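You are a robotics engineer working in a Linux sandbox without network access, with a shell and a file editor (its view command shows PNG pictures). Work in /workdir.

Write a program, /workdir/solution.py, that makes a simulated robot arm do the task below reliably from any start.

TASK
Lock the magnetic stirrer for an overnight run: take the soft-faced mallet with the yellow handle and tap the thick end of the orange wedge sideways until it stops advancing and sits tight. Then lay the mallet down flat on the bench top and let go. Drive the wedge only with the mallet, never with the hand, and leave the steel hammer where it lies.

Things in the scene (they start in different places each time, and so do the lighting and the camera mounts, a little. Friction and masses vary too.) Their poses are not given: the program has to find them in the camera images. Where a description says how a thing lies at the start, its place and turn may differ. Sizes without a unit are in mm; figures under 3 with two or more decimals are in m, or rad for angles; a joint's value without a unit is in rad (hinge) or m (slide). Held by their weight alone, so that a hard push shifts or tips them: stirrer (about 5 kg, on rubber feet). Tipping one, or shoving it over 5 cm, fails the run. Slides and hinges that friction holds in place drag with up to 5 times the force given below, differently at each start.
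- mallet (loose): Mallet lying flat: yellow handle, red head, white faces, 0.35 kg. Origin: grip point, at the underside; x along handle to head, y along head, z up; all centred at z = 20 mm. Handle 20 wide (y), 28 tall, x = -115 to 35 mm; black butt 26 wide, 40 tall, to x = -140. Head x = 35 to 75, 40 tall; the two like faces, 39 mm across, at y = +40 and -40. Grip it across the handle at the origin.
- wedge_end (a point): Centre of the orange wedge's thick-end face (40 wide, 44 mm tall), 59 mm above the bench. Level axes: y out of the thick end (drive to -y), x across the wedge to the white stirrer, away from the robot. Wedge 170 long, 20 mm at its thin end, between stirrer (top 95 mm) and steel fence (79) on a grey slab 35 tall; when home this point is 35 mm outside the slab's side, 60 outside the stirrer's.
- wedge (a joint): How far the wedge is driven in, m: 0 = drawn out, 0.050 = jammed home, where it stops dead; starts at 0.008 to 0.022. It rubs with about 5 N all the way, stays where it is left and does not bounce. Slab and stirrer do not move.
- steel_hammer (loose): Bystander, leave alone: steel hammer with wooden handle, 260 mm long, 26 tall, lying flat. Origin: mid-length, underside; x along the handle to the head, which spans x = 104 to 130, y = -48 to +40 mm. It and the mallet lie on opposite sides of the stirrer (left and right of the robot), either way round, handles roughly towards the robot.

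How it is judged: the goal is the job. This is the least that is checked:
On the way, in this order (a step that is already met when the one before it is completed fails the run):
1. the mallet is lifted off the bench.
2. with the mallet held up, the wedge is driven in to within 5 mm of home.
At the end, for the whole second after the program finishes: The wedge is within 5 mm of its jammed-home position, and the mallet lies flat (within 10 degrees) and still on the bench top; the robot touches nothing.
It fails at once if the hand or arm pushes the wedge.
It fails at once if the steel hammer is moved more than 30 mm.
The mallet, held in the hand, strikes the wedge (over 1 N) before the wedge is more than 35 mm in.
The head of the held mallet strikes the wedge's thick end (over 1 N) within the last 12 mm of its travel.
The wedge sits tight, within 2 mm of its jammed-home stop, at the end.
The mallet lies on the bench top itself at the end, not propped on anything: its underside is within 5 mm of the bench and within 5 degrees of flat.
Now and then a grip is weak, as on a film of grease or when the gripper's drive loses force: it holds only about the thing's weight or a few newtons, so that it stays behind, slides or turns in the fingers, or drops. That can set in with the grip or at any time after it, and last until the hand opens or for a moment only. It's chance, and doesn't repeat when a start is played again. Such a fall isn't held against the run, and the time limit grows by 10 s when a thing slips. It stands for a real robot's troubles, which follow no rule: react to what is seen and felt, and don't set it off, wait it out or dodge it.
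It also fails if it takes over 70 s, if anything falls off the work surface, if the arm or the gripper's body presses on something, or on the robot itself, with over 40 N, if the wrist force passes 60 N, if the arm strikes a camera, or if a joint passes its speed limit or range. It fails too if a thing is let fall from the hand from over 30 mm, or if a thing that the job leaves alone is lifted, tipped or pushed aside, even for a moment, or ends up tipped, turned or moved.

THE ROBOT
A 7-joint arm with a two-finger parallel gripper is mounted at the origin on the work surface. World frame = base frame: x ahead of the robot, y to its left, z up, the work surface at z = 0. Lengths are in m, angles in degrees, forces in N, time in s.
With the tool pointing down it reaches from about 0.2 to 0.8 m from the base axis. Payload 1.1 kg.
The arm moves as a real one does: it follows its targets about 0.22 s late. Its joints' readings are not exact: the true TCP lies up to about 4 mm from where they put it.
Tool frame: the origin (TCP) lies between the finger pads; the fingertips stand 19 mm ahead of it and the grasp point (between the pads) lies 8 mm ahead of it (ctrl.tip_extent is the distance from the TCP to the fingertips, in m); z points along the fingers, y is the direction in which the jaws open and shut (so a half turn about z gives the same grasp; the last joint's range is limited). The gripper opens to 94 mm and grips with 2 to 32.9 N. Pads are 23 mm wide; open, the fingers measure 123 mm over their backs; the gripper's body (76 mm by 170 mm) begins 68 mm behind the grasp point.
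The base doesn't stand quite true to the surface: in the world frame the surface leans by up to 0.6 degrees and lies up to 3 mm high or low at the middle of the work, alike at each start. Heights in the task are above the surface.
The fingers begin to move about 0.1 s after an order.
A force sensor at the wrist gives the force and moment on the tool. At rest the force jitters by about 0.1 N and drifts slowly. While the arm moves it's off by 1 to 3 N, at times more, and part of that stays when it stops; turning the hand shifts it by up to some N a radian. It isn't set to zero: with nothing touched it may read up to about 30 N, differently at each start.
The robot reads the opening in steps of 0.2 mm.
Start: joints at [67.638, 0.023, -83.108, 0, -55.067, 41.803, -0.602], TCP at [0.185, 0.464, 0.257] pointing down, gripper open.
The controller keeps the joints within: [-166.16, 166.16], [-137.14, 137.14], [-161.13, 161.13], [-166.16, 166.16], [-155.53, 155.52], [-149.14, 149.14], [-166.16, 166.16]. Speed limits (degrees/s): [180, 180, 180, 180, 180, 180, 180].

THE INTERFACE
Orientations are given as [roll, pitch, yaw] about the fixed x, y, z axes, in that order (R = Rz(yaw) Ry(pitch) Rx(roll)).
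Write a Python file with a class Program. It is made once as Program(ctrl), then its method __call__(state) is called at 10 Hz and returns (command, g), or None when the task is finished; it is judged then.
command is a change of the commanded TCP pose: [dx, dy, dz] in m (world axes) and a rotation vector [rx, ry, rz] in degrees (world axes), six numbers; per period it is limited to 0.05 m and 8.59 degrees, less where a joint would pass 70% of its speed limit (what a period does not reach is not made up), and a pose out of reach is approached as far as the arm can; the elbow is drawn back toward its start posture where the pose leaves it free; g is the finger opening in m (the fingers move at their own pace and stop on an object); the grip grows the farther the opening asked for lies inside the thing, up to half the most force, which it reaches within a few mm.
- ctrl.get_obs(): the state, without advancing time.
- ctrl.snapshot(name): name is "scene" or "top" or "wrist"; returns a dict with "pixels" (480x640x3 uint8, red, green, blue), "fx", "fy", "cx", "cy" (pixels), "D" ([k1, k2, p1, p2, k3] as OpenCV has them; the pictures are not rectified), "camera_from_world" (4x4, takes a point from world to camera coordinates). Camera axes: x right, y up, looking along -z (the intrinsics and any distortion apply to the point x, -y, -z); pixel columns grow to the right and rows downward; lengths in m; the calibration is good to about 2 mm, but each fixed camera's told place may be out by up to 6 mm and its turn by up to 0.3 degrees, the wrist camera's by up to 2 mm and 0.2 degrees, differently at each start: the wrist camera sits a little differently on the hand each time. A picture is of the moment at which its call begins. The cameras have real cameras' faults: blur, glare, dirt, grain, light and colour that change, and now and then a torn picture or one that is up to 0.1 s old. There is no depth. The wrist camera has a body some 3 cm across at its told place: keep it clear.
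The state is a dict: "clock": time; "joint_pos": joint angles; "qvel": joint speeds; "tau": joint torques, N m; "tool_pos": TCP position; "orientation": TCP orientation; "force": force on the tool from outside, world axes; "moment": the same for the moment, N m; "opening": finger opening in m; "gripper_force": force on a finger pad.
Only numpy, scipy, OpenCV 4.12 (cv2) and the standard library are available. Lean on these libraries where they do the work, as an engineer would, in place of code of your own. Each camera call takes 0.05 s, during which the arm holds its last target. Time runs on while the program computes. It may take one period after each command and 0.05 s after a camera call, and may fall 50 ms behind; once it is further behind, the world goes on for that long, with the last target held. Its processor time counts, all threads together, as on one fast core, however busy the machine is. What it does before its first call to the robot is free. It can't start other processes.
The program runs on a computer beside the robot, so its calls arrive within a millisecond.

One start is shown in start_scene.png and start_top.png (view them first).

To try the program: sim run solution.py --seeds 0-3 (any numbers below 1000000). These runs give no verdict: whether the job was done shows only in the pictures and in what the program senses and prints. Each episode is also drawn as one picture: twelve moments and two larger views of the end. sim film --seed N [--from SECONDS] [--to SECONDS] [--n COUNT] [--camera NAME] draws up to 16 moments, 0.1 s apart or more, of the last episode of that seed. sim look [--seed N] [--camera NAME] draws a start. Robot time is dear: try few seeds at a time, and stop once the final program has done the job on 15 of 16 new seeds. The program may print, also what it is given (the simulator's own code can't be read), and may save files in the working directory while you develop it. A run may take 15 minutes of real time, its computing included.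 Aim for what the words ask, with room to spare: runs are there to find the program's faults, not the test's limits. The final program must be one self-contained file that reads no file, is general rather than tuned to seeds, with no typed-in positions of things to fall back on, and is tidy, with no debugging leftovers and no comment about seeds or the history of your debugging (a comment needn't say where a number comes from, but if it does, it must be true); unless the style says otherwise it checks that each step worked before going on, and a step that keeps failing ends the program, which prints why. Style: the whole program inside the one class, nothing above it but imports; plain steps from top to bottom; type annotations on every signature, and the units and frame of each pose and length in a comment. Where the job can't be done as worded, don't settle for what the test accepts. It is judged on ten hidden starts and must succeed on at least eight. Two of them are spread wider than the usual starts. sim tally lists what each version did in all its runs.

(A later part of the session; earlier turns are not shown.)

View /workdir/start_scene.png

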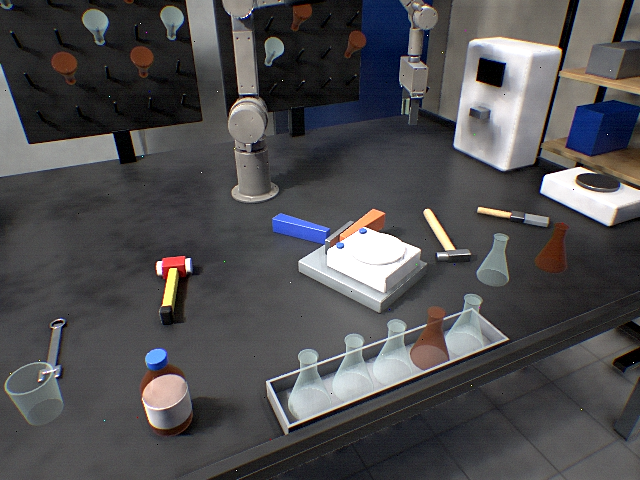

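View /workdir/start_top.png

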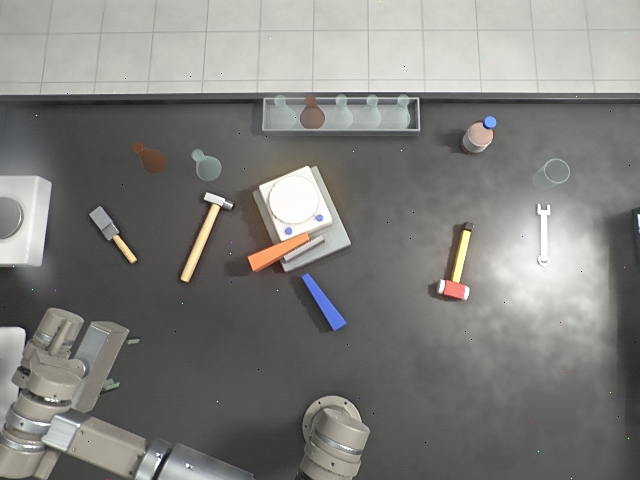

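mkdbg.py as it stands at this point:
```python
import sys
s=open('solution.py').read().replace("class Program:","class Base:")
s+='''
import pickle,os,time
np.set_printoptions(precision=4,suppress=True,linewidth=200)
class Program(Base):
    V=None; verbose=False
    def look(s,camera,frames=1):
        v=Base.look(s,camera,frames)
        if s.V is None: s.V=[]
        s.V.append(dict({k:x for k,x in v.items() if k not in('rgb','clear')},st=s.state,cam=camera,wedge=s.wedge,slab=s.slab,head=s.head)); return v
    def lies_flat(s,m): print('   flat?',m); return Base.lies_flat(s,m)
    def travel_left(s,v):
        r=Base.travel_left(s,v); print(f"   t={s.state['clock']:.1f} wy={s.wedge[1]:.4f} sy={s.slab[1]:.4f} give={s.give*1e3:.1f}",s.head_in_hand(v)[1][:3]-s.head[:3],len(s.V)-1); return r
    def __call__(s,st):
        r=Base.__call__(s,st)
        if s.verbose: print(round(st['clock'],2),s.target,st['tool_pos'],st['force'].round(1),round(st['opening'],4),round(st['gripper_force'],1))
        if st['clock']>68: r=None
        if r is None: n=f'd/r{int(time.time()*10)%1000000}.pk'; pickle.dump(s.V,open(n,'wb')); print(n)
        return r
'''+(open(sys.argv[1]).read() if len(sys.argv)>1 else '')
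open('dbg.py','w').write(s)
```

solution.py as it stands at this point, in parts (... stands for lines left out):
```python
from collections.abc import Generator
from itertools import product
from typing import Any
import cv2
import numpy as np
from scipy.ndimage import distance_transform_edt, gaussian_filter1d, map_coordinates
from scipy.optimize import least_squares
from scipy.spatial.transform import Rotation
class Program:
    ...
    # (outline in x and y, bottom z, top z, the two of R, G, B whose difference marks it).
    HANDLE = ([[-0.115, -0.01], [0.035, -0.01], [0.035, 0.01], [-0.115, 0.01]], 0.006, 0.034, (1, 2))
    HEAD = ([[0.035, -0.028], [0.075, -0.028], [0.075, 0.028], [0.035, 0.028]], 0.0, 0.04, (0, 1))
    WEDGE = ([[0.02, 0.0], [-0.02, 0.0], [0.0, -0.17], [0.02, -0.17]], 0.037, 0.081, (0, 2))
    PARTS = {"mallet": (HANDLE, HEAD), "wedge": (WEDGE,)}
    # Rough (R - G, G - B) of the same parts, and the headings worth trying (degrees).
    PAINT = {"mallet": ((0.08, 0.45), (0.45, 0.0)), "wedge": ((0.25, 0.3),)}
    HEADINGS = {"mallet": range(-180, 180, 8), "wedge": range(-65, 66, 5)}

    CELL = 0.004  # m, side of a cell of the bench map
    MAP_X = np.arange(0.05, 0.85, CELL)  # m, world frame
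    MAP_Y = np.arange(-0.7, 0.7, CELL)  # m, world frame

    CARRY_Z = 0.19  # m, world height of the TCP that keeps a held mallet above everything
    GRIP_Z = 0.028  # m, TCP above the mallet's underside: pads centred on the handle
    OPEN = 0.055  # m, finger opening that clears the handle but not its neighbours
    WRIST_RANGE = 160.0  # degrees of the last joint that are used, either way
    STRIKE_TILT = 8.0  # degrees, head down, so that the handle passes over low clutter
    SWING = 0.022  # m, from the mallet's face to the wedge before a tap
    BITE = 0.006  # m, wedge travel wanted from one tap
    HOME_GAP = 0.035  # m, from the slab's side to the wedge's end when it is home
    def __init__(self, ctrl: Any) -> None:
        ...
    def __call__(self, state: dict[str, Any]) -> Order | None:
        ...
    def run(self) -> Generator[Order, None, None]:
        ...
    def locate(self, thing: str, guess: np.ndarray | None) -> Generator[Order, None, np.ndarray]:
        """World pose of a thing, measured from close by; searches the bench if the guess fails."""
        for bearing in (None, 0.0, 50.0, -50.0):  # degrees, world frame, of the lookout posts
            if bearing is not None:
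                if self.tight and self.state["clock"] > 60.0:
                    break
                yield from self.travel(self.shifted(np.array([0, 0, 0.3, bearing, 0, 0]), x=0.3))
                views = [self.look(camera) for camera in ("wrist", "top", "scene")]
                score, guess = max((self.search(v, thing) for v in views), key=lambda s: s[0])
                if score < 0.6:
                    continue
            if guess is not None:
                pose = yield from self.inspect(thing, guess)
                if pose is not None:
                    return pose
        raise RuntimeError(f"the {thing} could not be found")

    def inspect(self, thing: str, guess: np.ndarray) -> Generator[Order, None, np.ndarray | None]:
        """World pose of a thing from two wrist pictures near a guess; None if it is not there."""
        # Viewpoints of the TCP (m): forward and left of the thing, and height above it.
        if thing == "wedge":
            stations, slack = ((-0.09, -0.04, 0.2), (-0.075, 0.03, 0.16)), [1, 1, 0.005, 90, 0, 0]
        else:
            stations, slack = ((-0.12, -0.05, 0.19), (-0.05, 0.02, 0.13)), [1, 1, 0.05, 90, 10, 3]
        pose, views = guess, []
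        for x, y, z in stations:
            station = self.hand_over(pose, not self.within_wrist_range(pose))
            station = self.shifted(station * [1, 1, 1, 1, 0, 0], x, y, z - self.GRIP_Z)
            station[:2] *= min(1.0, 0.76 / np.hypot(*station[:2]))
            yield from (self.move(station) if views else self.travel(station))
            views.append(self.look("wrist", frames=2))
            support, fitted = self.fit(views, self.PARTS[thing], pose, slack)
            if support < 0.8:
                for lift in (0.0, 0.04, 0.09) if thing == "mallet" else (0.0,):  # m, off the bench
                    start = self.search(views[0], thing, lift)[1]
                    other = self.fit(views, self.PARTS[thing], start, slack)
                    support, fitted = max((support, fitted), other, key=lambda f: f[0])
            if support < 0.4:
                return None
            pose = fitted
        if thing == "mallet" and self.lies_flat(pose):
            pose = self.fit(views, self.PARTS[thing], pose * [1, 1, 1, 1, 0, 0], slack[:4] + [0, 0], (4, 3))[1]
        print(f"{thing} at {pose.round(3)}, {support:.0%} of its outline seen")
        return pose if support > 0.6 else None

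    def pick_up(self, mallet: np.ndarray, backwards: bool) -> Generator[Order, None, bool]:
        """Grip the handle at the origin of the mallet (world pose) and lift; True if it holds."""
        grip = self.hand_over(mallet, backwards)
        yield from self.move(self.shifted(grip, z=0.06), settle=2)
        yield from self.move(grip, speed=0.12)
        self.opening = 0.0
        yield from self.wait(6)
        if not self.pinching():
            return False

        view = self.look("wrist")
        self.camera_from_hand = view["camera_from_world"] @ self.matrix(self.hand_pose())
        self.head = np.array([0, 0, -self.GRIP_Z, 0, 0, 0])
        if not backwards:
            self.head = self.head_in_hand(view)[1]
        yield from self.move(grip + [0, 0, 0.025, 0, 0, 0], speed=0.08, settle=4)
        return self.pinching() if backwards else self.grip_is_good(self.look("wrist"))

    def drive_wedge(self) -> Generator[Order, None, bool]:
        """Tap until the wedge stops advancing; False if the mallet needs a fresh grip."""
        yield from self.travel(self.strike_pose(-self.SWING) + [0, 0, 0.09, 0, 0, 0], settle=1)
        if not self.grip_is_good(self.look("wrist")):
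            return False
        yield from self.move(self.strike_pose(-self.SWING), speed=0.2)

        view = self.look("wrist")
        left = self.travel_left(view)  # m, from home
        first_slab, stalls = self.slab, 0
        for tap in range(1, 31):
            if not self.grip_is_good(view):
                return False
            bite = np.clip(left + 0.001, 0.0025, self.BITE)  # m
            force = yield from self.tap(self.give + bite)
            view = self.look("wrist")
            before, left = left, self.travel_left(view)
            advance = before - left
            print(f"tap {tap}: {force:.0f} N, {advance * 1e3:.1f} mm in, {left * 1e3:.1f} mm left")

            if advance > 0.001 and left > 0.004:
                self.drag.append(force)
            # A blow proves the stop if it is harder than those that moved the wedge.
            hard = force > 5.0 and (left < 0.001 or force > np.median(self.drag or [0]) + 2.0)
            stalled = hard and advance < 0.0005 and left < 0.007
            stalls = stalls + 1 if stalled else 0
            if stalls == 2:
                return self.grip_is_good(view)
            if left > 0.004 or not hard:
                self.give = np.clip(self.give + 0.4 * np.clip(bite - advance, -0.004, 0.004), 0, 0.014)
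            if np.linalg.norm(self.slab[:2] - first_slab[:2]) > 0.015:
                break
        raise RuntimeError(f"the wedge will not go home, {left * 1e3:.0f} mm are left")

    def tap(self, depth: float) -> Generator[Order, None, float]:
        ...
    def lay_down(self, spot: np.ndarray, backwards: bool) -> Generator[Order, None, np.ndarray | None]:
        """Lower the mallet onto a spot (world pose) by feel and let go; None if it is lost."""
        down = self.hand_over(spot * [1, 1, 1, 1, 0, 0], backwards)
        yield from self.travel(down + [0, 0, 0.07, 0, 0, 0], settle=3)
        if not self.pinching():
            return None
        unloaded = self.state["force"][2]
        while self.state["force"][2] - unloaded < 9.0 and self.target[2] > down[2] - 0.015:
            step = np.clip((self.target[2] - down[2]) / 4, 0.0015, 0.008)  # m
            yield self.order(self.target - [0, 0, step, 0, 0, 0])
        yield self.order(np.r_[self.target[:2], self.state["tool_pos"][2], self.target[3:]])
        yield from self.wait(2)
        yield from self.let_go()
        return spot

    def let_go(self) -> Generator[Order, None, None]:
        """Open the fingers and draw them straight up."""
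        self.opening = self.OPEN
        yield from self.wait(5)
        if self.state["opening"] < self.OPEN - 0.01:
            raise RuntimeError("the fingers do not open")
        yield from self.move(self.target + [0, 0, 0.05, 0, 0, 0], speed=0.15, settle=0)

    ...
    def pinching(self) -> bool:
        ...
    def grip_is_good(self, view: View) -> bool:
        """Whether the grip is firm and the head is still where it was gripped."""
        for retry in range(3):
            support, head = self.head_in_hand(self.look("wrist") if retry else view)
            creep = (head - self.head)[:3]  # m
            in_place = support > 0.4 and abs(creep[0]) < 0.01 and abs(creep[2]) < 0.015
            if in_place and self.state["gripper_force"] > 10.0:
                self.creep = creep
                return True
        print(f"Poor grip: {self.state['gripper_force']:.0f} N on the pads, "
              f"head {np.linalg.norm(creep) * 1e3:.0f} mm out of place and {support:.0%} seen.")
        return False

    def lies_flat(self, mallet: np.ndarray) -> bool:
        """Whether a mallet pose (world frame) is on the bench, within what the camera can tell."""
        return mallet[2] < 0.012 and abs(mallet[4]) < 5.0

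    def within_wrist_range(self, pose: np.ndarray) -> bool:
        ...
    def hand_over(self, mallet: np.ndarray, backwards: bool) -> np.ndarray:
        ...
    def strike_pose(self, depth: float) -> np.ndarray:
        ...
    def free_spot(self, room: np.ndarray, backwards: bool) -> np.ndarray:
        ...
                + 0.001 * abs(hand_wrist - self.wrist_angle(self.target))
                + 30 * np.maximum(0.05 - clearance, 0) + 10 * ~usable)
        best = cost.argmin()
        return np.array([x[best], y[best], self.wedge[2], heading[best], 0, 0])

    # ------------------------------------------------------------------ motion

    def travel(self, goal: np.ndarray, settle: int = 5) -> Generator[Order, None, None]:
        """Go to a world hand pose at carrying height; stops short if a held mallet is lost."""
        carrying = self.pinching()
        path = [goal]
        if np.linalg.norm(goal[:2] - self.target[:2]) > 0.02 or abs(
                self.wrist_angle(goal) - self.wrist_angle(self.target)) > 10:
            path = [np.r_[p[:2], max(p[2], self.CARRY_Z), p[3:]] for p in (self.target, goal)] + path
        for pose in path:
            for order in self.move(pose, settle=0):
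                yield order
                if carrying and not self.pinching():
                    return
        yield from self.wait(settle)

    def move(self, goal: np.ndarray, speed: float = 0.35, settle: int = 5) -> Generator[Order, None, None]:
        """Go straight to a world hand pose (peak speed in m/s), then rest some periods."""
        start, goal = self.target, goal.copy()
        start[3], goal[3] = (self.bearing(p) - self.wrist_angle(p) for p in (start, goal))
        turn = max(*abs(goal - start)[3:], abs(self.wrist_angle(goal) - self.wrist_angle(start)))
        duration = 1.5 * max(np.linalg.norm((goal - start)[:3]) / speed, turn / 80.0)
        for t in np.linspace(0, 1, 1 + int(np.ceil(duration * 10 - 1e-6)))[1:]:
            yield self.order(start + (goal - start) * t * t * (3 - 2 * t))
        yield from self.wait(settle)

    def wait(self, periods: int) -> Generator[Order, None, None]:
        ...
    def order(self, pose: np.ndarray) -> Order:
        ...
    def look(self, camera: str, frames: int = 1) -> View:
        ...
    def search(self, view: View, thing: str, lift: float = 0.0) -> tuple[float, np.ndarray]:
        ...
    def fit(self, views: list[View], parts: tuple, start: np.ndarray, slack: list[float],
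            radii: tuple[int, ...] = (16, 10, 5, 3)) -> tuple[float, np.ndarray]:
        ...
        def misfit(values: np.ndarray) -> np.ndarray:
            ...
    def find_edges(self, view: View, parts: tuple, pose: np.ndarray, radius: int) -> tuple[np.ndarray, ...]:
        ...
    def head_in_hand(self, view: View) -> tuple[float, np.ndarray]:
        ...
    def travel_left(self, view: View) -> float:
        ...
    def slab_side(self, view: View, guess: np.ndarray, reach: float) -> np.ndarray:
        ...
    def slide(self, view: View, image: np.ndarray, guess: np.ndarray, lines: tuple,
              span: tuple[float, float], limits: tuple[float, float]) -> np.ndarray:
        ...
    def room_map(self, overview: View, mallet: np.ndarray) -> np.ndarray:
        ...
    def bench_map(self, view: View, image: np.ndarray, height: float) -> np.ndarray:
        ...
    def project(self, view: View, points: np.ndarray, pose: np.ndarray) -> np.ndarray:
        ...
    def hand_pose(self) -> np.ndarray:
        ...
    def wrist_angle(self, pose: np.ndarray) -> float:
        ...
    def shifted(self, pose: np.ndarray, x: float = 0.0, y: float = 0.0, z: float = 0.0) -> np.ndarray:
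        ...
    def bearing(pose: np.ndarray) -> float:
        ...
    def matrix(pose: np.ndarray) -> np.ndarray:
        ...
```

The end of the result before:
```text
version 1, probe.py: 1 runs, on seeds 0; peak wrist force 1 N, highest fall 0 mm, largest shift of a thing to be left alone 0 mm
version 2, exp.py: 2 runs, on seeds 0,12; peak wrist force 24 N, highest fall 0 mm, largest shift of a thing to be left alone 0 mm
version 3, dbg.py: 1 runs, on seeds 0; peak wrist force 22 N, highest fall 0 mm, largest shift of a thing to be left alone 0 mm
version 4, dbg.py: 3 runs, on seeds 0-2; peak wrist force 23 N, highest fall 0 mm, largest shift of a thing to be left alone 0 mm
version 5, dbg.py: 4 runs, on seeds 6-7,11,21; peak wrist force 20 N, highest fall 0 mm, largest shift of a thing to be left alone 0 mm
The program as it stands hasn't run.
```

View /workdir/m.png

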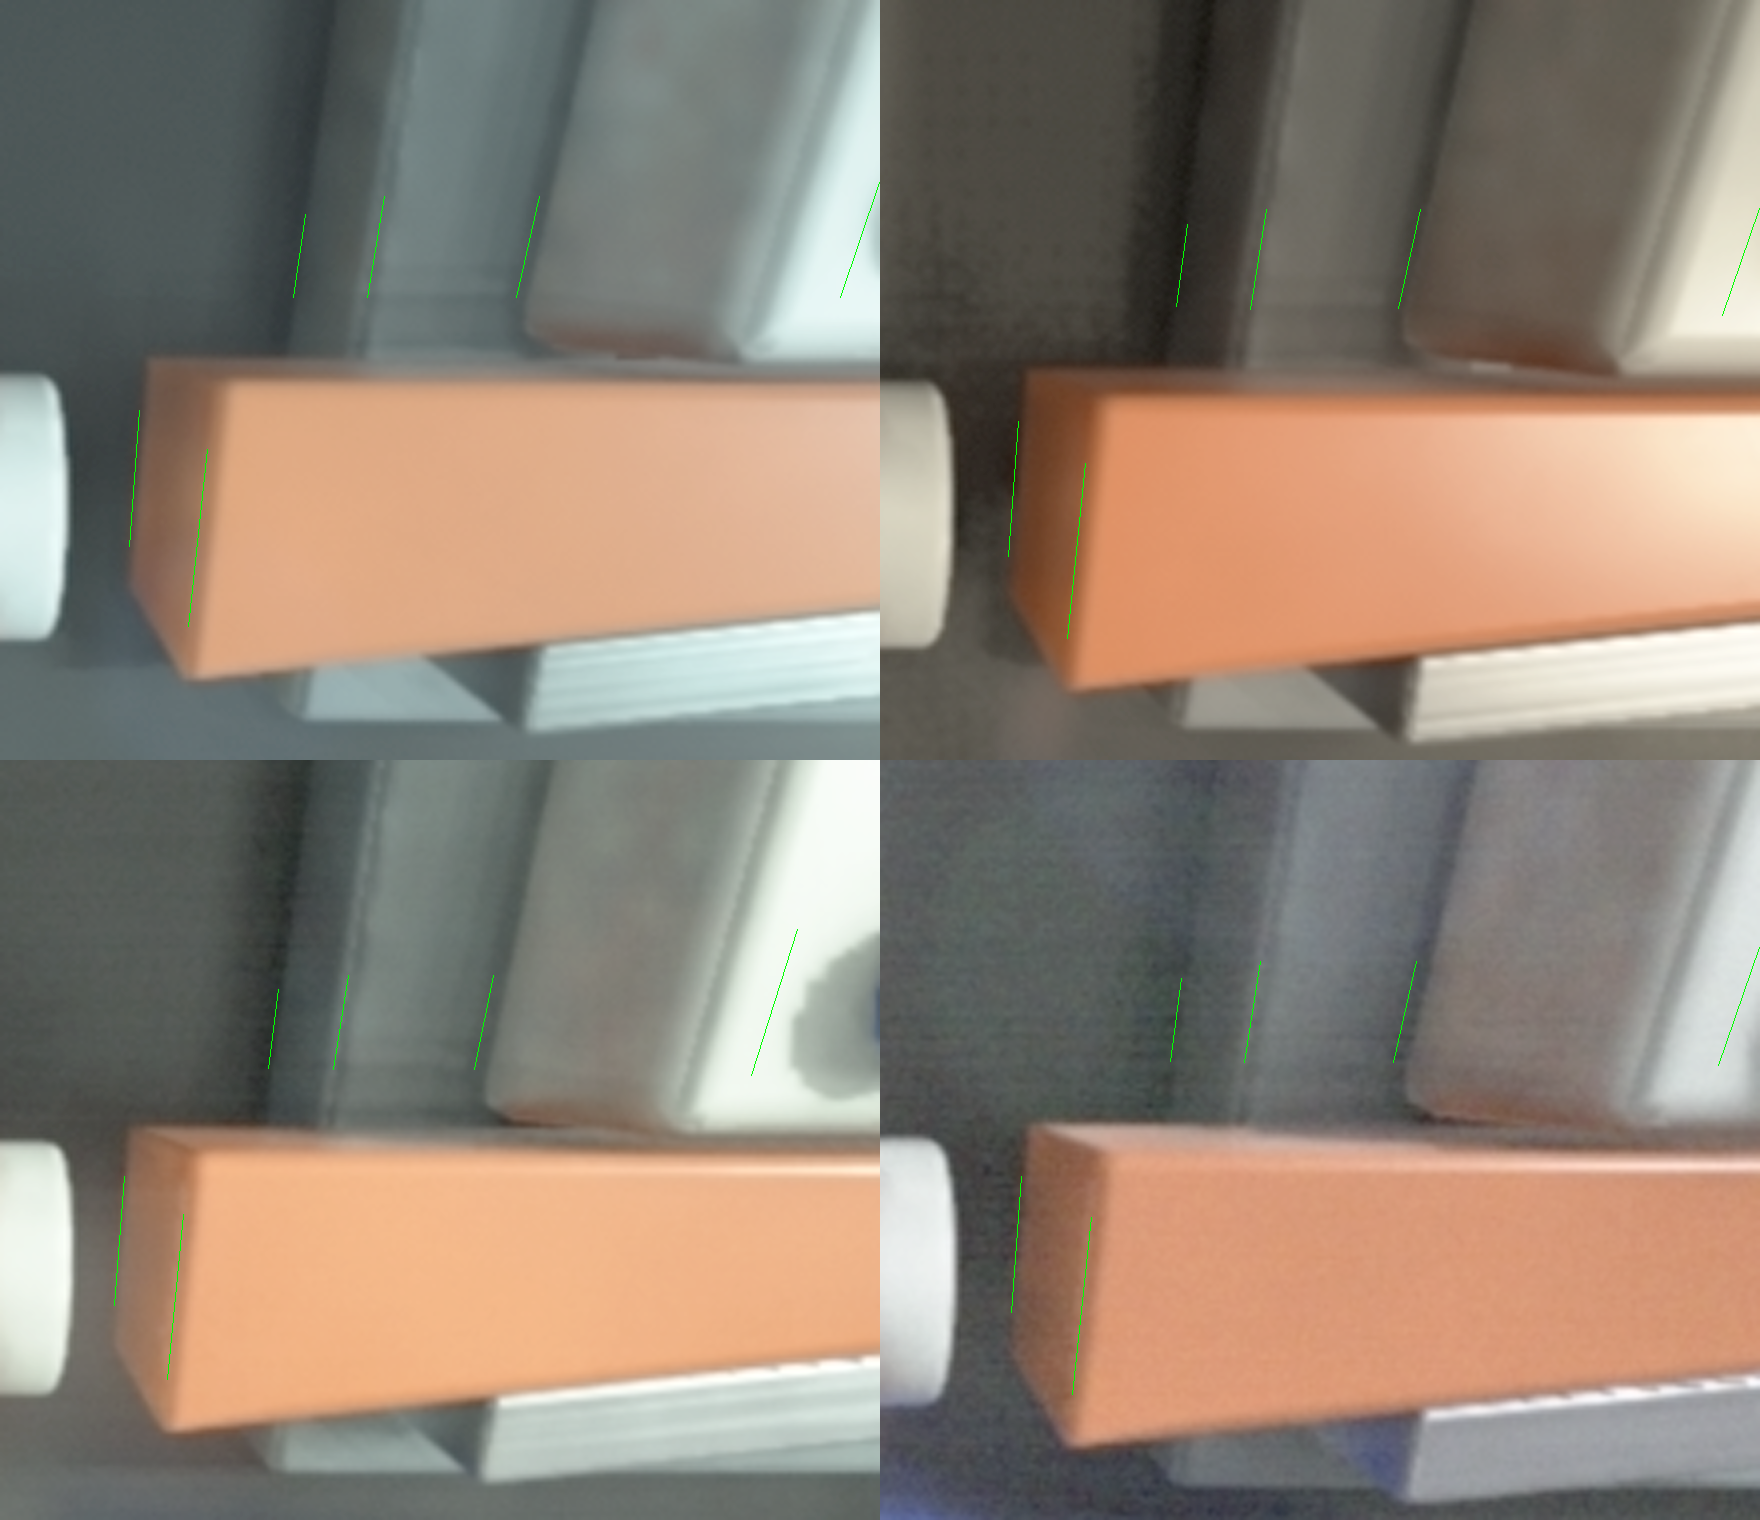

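```bash
cd /workdir; python3 - <<'E'
s=open('solution.py').read()
s=s.replace("GRIP_Z = 0.028  # m, TCP above the mallet's underside: pads centred on the handle","GRIP_Z = 0.03  # m, TCP above the mallet's underside with the pads on the handle")
s=s.replace("mallet[2] < 0.012","mallet[2] < 0.018")
s=s.replace("speed: float = 0.35","speed: float = 0.4").replace("turn / 80.0","turn / 95.0")
a=s.index("        for bearing in (None, 0.0"); b=s.index("    def inspect(")
s=s[:a]+'''        pose = None if guess is None else (yield from self.inspect(thing, guess))
        here = np.clip(self.bearing(self.target), -50.0, 50.0)
        for bearing in (here, 0.0, 45.0, -45.0):  # degrees, world frame, of the lookout posts
            if pose is not None or self.tight and self.state["clock"] > 62.0:
                break
            yield from self.travel(self.shifted(np.array([0, 0, 0.3, bearing, 0, 0]), x=0.3))
            views = [self.look(camera) for camera in ("wrist", "top", "scene")]
            score = 0.0
            for lift, view in product(self.LIFTS[thing], views):
                if score < 0.85:
                    score, guess = max((score, guess), self.search(view, thing, lift), key=lambda s: s[0])
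            if score > 0.6:
                pose = yield from self.inspect(thing, guess)
        if pose is None:
            raise RuntimeError(f"the {thing} could not be found")
        return pose

'''+s[b:]
s=s.replace('''for lift in (0.0, 0.04, 0.09) if thing == "mallet" else (0.0,):  # m, off the bench''','''for lift in self.LIFTS[thing]:''')
s=s.replace('''range(-65, 66, 5)}
''','''range(-65, 66, 5)}
    # Heights off the bench worth trying (m): a dropped mallet may lie on the slab or the stirrer.
    LIFTS = {"mallet": (0.0, 0.04, 0.09), "wedge": (0.0,)}
''')
s=s.replace('''                    return
        yield from self.wait(settle)
''','''                    return
        yield from self.wait(settle)
        if np.linalg.norm(self.target[:3] - self.state["tool_pos"]) > 0.012:
            self.target = self.hand_pose()  # the controller drops what it cannot reach
''')
s=s.replace("def travel(self, goal: np.ndarray, settle: int = 5)","def travel(self, goal: np.ndarray)").replace('''                    return
        yield from self.wait(settle)''','''                    return
        yield from self.wait(5)''')
s=s.replace("[0, 0, 0.09, 0, 0, 0], settle=1)","[0, 0, 0.11, 0, 0, 0])").replace("[0, 0, 0.07, 0, 0, 0], settle=3)","[0, 0, 0.07, 0, 0, 0])")
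s=s.replace("self.strike_pose(-self.SWING), speed=0.2)","self.strike_pose(-self.SWING), speed=0.25)")
open('solution.py','w').write(s)
E
cat > inj.sh <<'E'
# usage: inj.sh seed 'cond' g
cat > x.py <<F
    fault=0; ntap=0; phase=''
    def tap(s,d):
        s.ntap+=1; return (yield from Base.tap(s,d))
    def drive_wedge(s):
        s.phase='drive'; return (yield from Base.drive_wedge(s))
    def lay_down(s,*a):
        s.phase='lay'; print('   lay',s.state['clock'],a); r=yield from Base.lay_down(s,*a); print('   laid',s.state['clock']); return r
    def order(s,p):
        c,g=Base.order(s,p); P=s.state['tool_pos']
        if s.fault==0 and g==0 and s.pinching() and ($2): s.fault=1; print('   FAULT',s.state['clock'],P)
        if s.fault==1 and g>0: s.fault=2
        if s.fault==1:
            g=$3; s.k=getattr(s,'k',0)+1
            if s.k in(4,8,12): print('   grip',s.state['gripper_force'],s.state['opening'])
            if g>.022 and s.k>3: s.fault=2
        return c,g
F
python3 mkdbg.py x.py; sim run dbg.py --seeds $1 | grep -v "t=.*wy"
E
bash inj.sh 2 's.ntap==3' 0.0195; bash inj.sh 3 'P[2]>.15' 0.0195;  bash inj.sh 16 's.phase=="drive" and P[1]>-.09' 0.03
```

```text
seed 2: ran (39.6 s, 0.45 s of it while the program computed)
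  peaks (forces smoothed over 0.04 s; joint_speed as a share of its limit): {'wrist_N': 19.06, 'joint_speed': 0.27}
  printed:
    wedge at [  0.584   0.153   0.005 -17.537   0.      0.   ], 100% of its outline seen
       flat? [  0.537   -0.3079   0.0045 -23.6062  -1.2241   1.5252]
    mallet at [  0.536  -0.308   0.006 -23.539  -0.      0.   ], 97% of its outline seen
       flat? [  0.536   -0.3085   0.0059 -23.5393  -0.       0.    ]
    tap 1: 12 N, 2.7 mm in, 34.2 mm left
    tap 2: 12 N, 4.6 mm in, 29.6 mm left
       FAULT 17.75 [0.5506 0.2214 0.0835]
       grip 16.374821662902832 0.019899
       grip 15.84897592663765 0.019899
    tap 3: 13 N, 3.2 mm in, 26.4 mm left
       grip 16.37457400560379 0.019899
    tap 4: 12 N, 6.3 mm in, 20.1 mm left
    tap 5: 13 N, 4.6 mm in, 15.5 mm left
    tap 6: 12 N, 6.8 mm in, 8.7 mm left
    tap 7: 12 N, 5.1 mm in, 3.6 mm left
    tap 8: 17 N, 2.3 mm in, 1.3 mm left
    tap 9: 14 N, -0.5 mm in, 1.8 mm left
    tap 10: 17 N, 0.9 mm in, 0.9 mm left
    tap 11: 15 N, -0.7 mm in, 1.6 mm left
    tap 12: 17 N, 0.1 mm in, 1.5 mm left
       lay 29.25 (array([  0.536 ,  -0.3085,   0.0059, -23.5393,  -0.    ,   0.    ]), False)
       laid 35.7
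       flat? [  0.5394  -0.3092   0.0017 -23.5075  -2.0813   2.8598]
    mallet at [  0.537  -0.31    0.005 -23.277  -0.      0.   ], 96% of its outline seen
       flat? [  0.5374  -0.3104   0.0047 -23.2774  -0.       0.    ]
    Done: the wedge is tight and the mallet lies flat on the bench.
    d/r147014.pk
seed 2 drawn, picture: /workdir/pics/film_12_2.png
1 run
seed 3: ran (37.56 s, 0.46 s of it while the program computed)
  peaks (forces smoothed over 0.04 s; joint_speed as a share of its limit): {'wrist_N': 17.23, 'joint_speed': 0.52}
  printed:
    wedge at [  0.534   0.099   0.005 -14.325   0.      0.   ], 100% of its outline seen
       flat? [  0.5105   0.4204   0.0017 -91.9167  -0.504    5.4465]
    mallet at [  0.508   0.421   0.002 -92.306  -0.      0.   ], 99% of its outline seen
       flat? [  0.5079   0.4209   0.0024 -92.3055  -0.       0.    ]
       FAULT 11.6083 [0.5103 0.4226 0.168 ]
       grip 16.428609788417816 0.019899
       grip 16.426531076431274 0.019899
       grip 16.426104605197906 0.019899
    tap 1: 12 N, 5.9 mm in, 38.7 mm left
    tap 2: 12 N, 2.3 mm in, 36.4 mm left
    tap 3: 12 N, 4.7 mm in, 31.7 mm left
    tap 4: 12 N, 4.1 mm in, 27.6 mm left
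    tap 5: 12 N, 6.2 mm in, 21.4 mm left
    tap 6: 11 N, 4.7 mm in, 16.7 mm left
    tap 7: 12 N, 6.6 mm in, 10.1 mm left
    tap 8: 11 N, 5.5 mm in, 4.6 mm left
    tap 9: 16 N, 2.4 mm in, 2.2 mm left
    tap 10: 15 N, 0.3 mm in, 1.9 mm left
    tap 11: 16 N, -0.1 mm in, 2.0 mm left
       lay 27.5083 (array([  0.5079,   0.4209,   0.0024, -92.3055,  -0.    ,   0.    ]), False)
       laid 33.6583
       flat? [  0.5107   0.4194   0.002  -92.0712  -0.0382   5.4964]
    mallet at [  0.508   0.42    0.002 -92.531  -0.      0.   ], 99% of its outline seen
       flat? [  0.5081   0.4196   0.0018 -92.5312  -0.       0.    ]
    Done: the wedge is tight and the mallet lies flat on the bench.
    d/r147348.pk
seed 3 drawn, picture: /workdir/pics/film_13_3.png
1 run
seed 16: ran (65.25 s, 3.7 s of it while the program computed)
  peaks (forces smoothed over 0.04 s; joint_speed as a share of its limit): {'wrist_N': 16.25, 'joint_speed': 0.53}
  printed:
    wedge at [ 0.551  0.142  0.007 -2.955  0.     0.   ], 100% of its outline seen
       flat? [ 0.6084 -0.2761  0.0088 37.9053  0.5578  6.6395]
    mallet at [ 0.61  -0.279  0.009 37.499  0.     0.   ], 99% of its outline seen
       flat? [ 0.6103 -0.2788  0.0087 37.4987  0.      0.    ]
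       FAULT 13.0917 [ 0.5647 -0.0607  0.1976]
       grip 0.0 0.029748
    Poor grip: 0 N on the pads, head 0 mm out of place and 0% seen.
    The mallet is out of the hand; looking for it.
       flat? [  0.5008   0.1149   0.0578  39.095  -21.1881  -9.4737]
    mallet at [  0.501   0.115   0.058  39.095 -21.188  -9.474], 70% of its outline seen
    tap 1: 12 N, 3.4 mm in, 31.3 mm left
    tap 2: 12 N, 4.7 mm in, 26.6 mm left
    tap 3: 13 N, 3.2 mm in, 23.4 mm left
    tap 4: 13 N, 5.8 mm in, 17.6 mm left
    tap 5: 12 N, 2.3 mm in, 15.3 mm left
    Poor grip: 16 N on the pads, head 24 mm out of place and 84% seen.
       lay 34.45 (array([ 0.5   ,  0.22  ,  0.0069, 23.7495,  0.    ,  0.    ]), False)
       laid 40.1
       flat? [ 0.4989  0.2219 -0.0014 23.8767 -0.7465  3.8469]
    mallet at [ 0.499  0.22   0.001 23.742 -0.     0.   ], 96% of its outline seen
    tap 1: 12 N, 9.3 mm in, 7.4 mm left
    tap 2: 12 N, 6.4 mm in, 1.0 mm left
    tap 3: 14 N, 1.0 mm in, -0.0 mm left
    tap 4: 16 N, 0.0 mm in, -0.0 mm left
    tap 5: 13 N, 0.0 mm in, -0.0 mm left
       lay 54.8 (array([ 0.6103, -0.2788,  0.0087, 37.4987,  0.    ,  0.    ]), False)
       laid 61.35
       flat? [ 0.609  -0.2766  0.0079 38.609   0.2317  5.4609]
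    mallet at [ 0.611 -0.279  0.008 38.116  0.     0.   ], 99% of its outline seen
       flat? [ 0.6106 -0.2787  0.0079 38.1157  0.      0.    ]
    Done: the wedge is tight and the mallet lies flat on the bench.
    d/r147988.pk
seed 16 drawn, picture: /workdir/pics/film_14_16.png
1 run
```

```bash
cd /workdir; sim film --seed 16 --from 13 --to 36 --n 16 --camera wrist; sim film --seed 16 --from 13 --to 28 --n 16 --camera scene; sim tally | tail -3
```

View /workdir/pics/part_2_16.png

```text
picture: /workdir/pics/part_2_16.png
picture: /workdir/pics/part_3_16.png
version 7, dbg.py: 1 runs, on seeds 3; peak wrist force 17 N, highest fall 0 mm, largest shift of a thing to be left alone 0 mm
version 8, dbg.py: 1 runs, on seeds 16; peak wrist force 16 N, highest fall 40 mm, largest shift of a thing to be left alone 21 mm
The program as it stands hasn't run.
```

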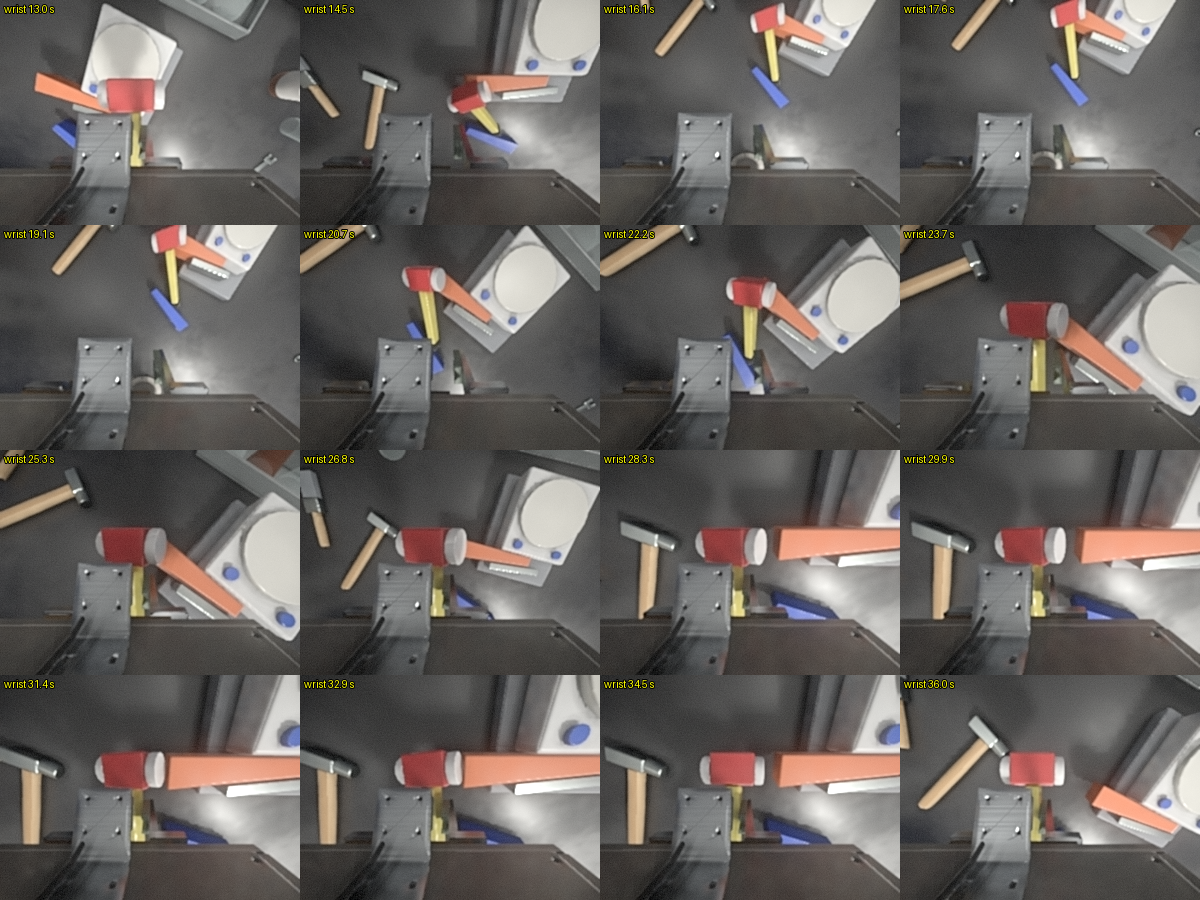

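```bash
cd /workdir; python3 - <<'E'
s=open('solution.py').read()
s=s.replace('''            if in_place and self.state["gripper_force"] > 10.0:
''','''            if in_place and self.state["gripper_force"] > 10.0 and self.state["opening"] < 0.0225:
''').replace('''"""Whether the grip is firm and the head''','''"""Whether the grip is firm and square and the head''')
s=s.replace('''        print(f"Poor grip: {self.state['gripper_force']:.0f} N on the pads, "''','''        print(f"Poor grip: {self.state['gripper_force']:.0f} N at {self.state['opening'] * 1e3:.0f} mm, "''')
s=s.replace('''        view = self.look("wrist")
        left = self.travel_left(view)''','''        view = self.look("wrist", frames=2)
        left = self.travel_left(view)''')
s=s.replace('''            view = self.look("wrist")
            before, left = left, self.travel_left(view)
            advance = before - left
''','''            view = self.look("wrist", frames=2)
            was_at, was_left = self.wedge, left
            left = self.travel_left(view)
            # To count, a move must show both in the world and against the slab.
            advance = min(np.linalg.norm(self.wedge[:2] - was_at[:2]), was_left - left)  # m
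''')
s=s.replace('''            stalled = hard and advance < 0.0005 and left < 0.007
            stalls = stalls + 1 if stalled else 0
''','''            stalls = stalls + hard if advance < 0.0005 and left < 0.007 else 0
''')
s=s.replace("                return self.grip_is_good(view)\n","                return True\n")
open('solution.py','w').write(s)
E
cat > g.py <<'E'
exec(open('solution.py').read().replace('class Program','class Base'))
class Program(Base):
    def drive_wedge(s):
        for g in (.0197,.0198,.01985,.0199,.01995,.02,.02005,.0201,.0202):
            s.opening=g; yield from s.wait(6); print(g,s.state['gripper_force'],s.state['opening'],s.head_in_hand(s.look('wrist'))[1][:3])
        raise RuntimeError('end')
E
sim run g.py --seeds 3
```

```text
seed 3: ran (18.15 s, 0.45 s of it while the program computed)
  peaks (forces smoothed over 0.04 s; joint_speed as a share of its limit): {'wrist_N': 4.93, 'joint_speed': 0.5}
  printed:
    wedge at [ 5.3400e-01  9.9000e-02  5.0000e-03 -1.4325e+01  0.0000e+00  0.0000e+00], 100% of its outline seen
    mallet at [ 5.0800e-01  4.2100e-01  2.0000e-03 -9.2306e+01 -0.0000e+00  0.0000e+00], 99% of its outline seen
    0.0197 11.025873273611069 0.019899 [ 0.00050849  0.         -0.03519348]
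    0.0198 7.607531547546387 0.019899 [ 0.00050817  0.         -0.03523665]
    0.01985 5.440763756632805 0.019899 [ 0.00058309  0.         -0.03537525]
    0.0199 3.5980255901813507 0.019899 [-6.62901011e-05  0.00000000e+00 -5.61011477e-02]
    0.01995 1.7996946908533573 0.019899 [-9.33197092e-05  0.00000000e+00 -5.62375857e-02]
    0.02 0.0 0.0201 [-0.00419449  0.         -0.06035674]
    0.02005 0.0 0.0201 [-0.00429115  0.         -0.05874998]
    0.0201 0.0 0.0201 [-0.00418194  0.         -0.05934562]
    0.0202 0.0 0.0201 [-0.00418587  0.         -0.05933253]
    Stopped: end
seed 3 drawn, picture: /workdir/pics/film_15_3.png
1 run
```

```bash
cd /workdir; python3 - <<'E'
s=open('solution.py').read()
s=s.replace('''        print(f"{thing} at {pose.round(3)}, {support:.0%} of its outline seen")''','''        print(f"{thing} at {pose.round(3).tolist()}, {support:.0%} of its outline seen")''')
open('solution.py','w').write(s)
s=open('mkdbg.py').read()
s=s.replace("        r=Base.__call__(s,st)","        if getattr(s,'fault',0)==1 and st['opening']>.015: st=dict(st,gripper_force=16)\n        r=Base.__call__(s,st)").replace(">68",">78")
open('mkdbg.py','w').write(s)
E
bash inj.sh 22 's.ntap==4' 0.0199; bash inj.sh 4 'True' 0.01992;  bash inj.sh 5 's.phase=="lay" and P[2]>.12' 0.0199; sim tally | tail -4
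```

```text
seed 22: ran (52.69 s, 0.44 s of it while the program computed)
  peaks (forces smoothed over 0.04 s; joint_speed as a share of its limit): {'wrist_N': 16.56, 'joint_speed': 0.29}
  printed:
    wedge at [0.586, 0.085, 0.005, -7.39, 0.0, 0.0], 100% of its outline seen
       flat? [  0.4051  -0.4543   0.0059 -11.2905  -0.9768   4.8508]
    mallet at [0.404, -0.457, 0.007, -11.529, -0.0, 0.0], 98% of its outline seen
       flat? [  0.404   -0.4566   0.0068 -11.529   -0.       0.    ]
    tap 1: 12 N, 2.8 mm in, 35.7 mm left
    tap 2: 12 N, 3.4 mm in, 30.1 mm left
    tap 3: 12 N, 2.0 mm in, 28.1 mm left
       FAULT 20.2417 [0.5401 0.1433 0.0833]
       grip 16 0.019899
       grip 16 0.0201
    tap 4: 14 N, 6.6 mm in, 21.5 mm left
    Poor grip: 16 N at 20 mm, head 39 mm out of place and 83% seen.
       lay 21.4417 (array([  0.5   ,   0.18  ,   0.0046, -10.2011,   0.    ,   0.    ]), False)
       grip 16 0.019899
       laid 25.9417
       flat? [ 0.5029  0.181  -0.0014 -9.9691 -1.0606  3.679 ]
    mallet at [0.502, 0.179, 0.001, -10.026, -0.0, 0.0], 97% of its outline seen
    tap 1: 12 N, 7.1 mm in, 12.2 mm left
    tap 2: 12 N, 6.0 mm in, 6.2 mm left
    tap 3: 12 N, 4.1 mm in, 1.9 mm left
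    tap 4: 16 N, 0.5 mm in, 1.4 mm left
    tap 5: 14 N, 0.1 mm in, 1.3 mm left
    tap 6: 16 N, -0.2 mm in, 1.5 mm left
       lay 41.7917 (array([  0.404 ,  -0.4566,   0.0068, -11.529 ,  -0.    ,   0.    ]), False)
       laid 48.7917
       flat? [  0.4065  -0.4548   0.0043 -10.7245  -1.0938   4.3821]
    mallet at [0.405, -0.457, 0.005, -10.886, -0.0, 0.0], 99% of its outline seen
       flat? [  0.4055  -0.457    0.0055 -10.8865  -0.       0.    ]
    Done: the wedge is tight and the mallet lies flat on the bench.
    d/r148926.pk
seed 22 drawn, picture: /workdir/pics/film_16_22.png
1 run
seed 4: stopped at 18.32 s: the force at the wrist passed 60 N (18.32 s, 1.33 s of it while the program computed)
  peaks (forces smoothed over 0.04 s; joint_speed as a share of its limit): {'wrist_N': 60.35, 'joint_speed': 0.52}
  printed:
    wedge at [0.641, 0.06, 0.005, -34.68, 0.0, 0.0], 100% of its outline seen
       flat? [ 0.4682  0.3672 -0.0004 79.4328  0.434   4.2381]
    mallet at [0.47, 0.367, 0.0, 78.977, 0.0, 0.0], 96% of its outline seen
       flat? [ 0.4702  0.3667  0.0004 78.9767  0.      0.    ]
       FAULT 9.8917 [0.4705 0.3673 0.0314]
       grip 16 0.020301
       grip 16 0.020301
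       grip 16 0.019899
    Poor grip: 16 N at 20 mm, head 26 mm out of place and 90% seen.
       lay 11.2417 (array([ 0.44  ,  0.34  ,  0.0052, 82.6942,  0.    ,  0.    ]), False)
       laid 14.6917
seed 4 drawn, picture: /workdir/pics/film_17_4.png
1 run
seed 5: ran (35.58 s, 1.27 s of it while the program computed)
  peaks (forces smoothed over 0.04 s; joint_speed as a share of its limit): {'wrist_N': 17.6, 'joint_speed': 0.42}
  printed:
    wedge at [0.506, 0.058, 0.005, 0.922, 0.0, 0.0], 100% of its outline seen
       flat? [  0.4067   0.4251  -0.0037 -27.9037  -1.7762   1.9948]
    mallet at [0.405, 0.424, -0.001, -27.671, -0.0, 0.0], 96% of its outline seen
       flat? [  0.405    0.4244  -0.001  -27.6711  -0.       0.    ]
    tap 1: 12 N, 6.8 mm in, 33.6 mm left
    tap 2: 11 N, 1.7 mm in, 31.9 mm left
    tap 3: 12 N, 5.4 mm in, 26.5 mm left
    tap 4: 12 N, 4.8 mm in, 21.2 mm left
    tap 5: 12 N, 6.2 mm in, 15.0 mm left
    tap 6: 12 N, 5.8 mm in, 9.1 mm left
    tap 7: 12 N, 5.2 mm in, 2.7 mm left
    tap 8: 15 N, 2.0 mm in, 0.7 mm left
    tap 9: 17 N, 0.0 mm in, 0.7 mm left
    tap 10: 16 N, 0.0 mm in, 0.7 mm left
       lay 26.35 (array([  0.405 ,   0.4244,  -0.001 , -27.6711,  -0.    ,   0.    ]), False)
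       FAULT 26.95 [0.4545 0.0763 0.1473]
       grip 16 0.019899
       grip 16 0.019899
       grip 16 0.019899
       laid 30.95
       flat? [  0.3593   0.4445  -0.0046 -27.4902  -2.2242   3.1245]
    mallet at [0.357, 0.443, -0.002, -27.569, -0.0, 0.0], 97% of its outline seen
       flat? [  0.3573   0.4435  -0.0018 -27.5688  -0.       0.    ]
    Done: the wedge is tight and the mallet lies flat on the bench.
    d/r149553.pk
seed 5 drawn, picture: /workdir/pics/film_18_5.png
1 run
version 10, dbg.py: 1 runs, on seeds 22; peak wrist force 17 N, highest fall 0 mm, largest shift of a thing to be left alone 0 mm
version 11, dbg.py: 1 runs, on seeds 4; peak wrist force 60 N, highest fall 0 mm, largest shift of a thing to be left alone 0 mm
version 12, dbg.py: 1 runs, on seeds 5; peak wrist force 18 N, highest fall 18 mm, largest shift of a thing to be left alone 0 mm
The program as it stands hasn't run.
```

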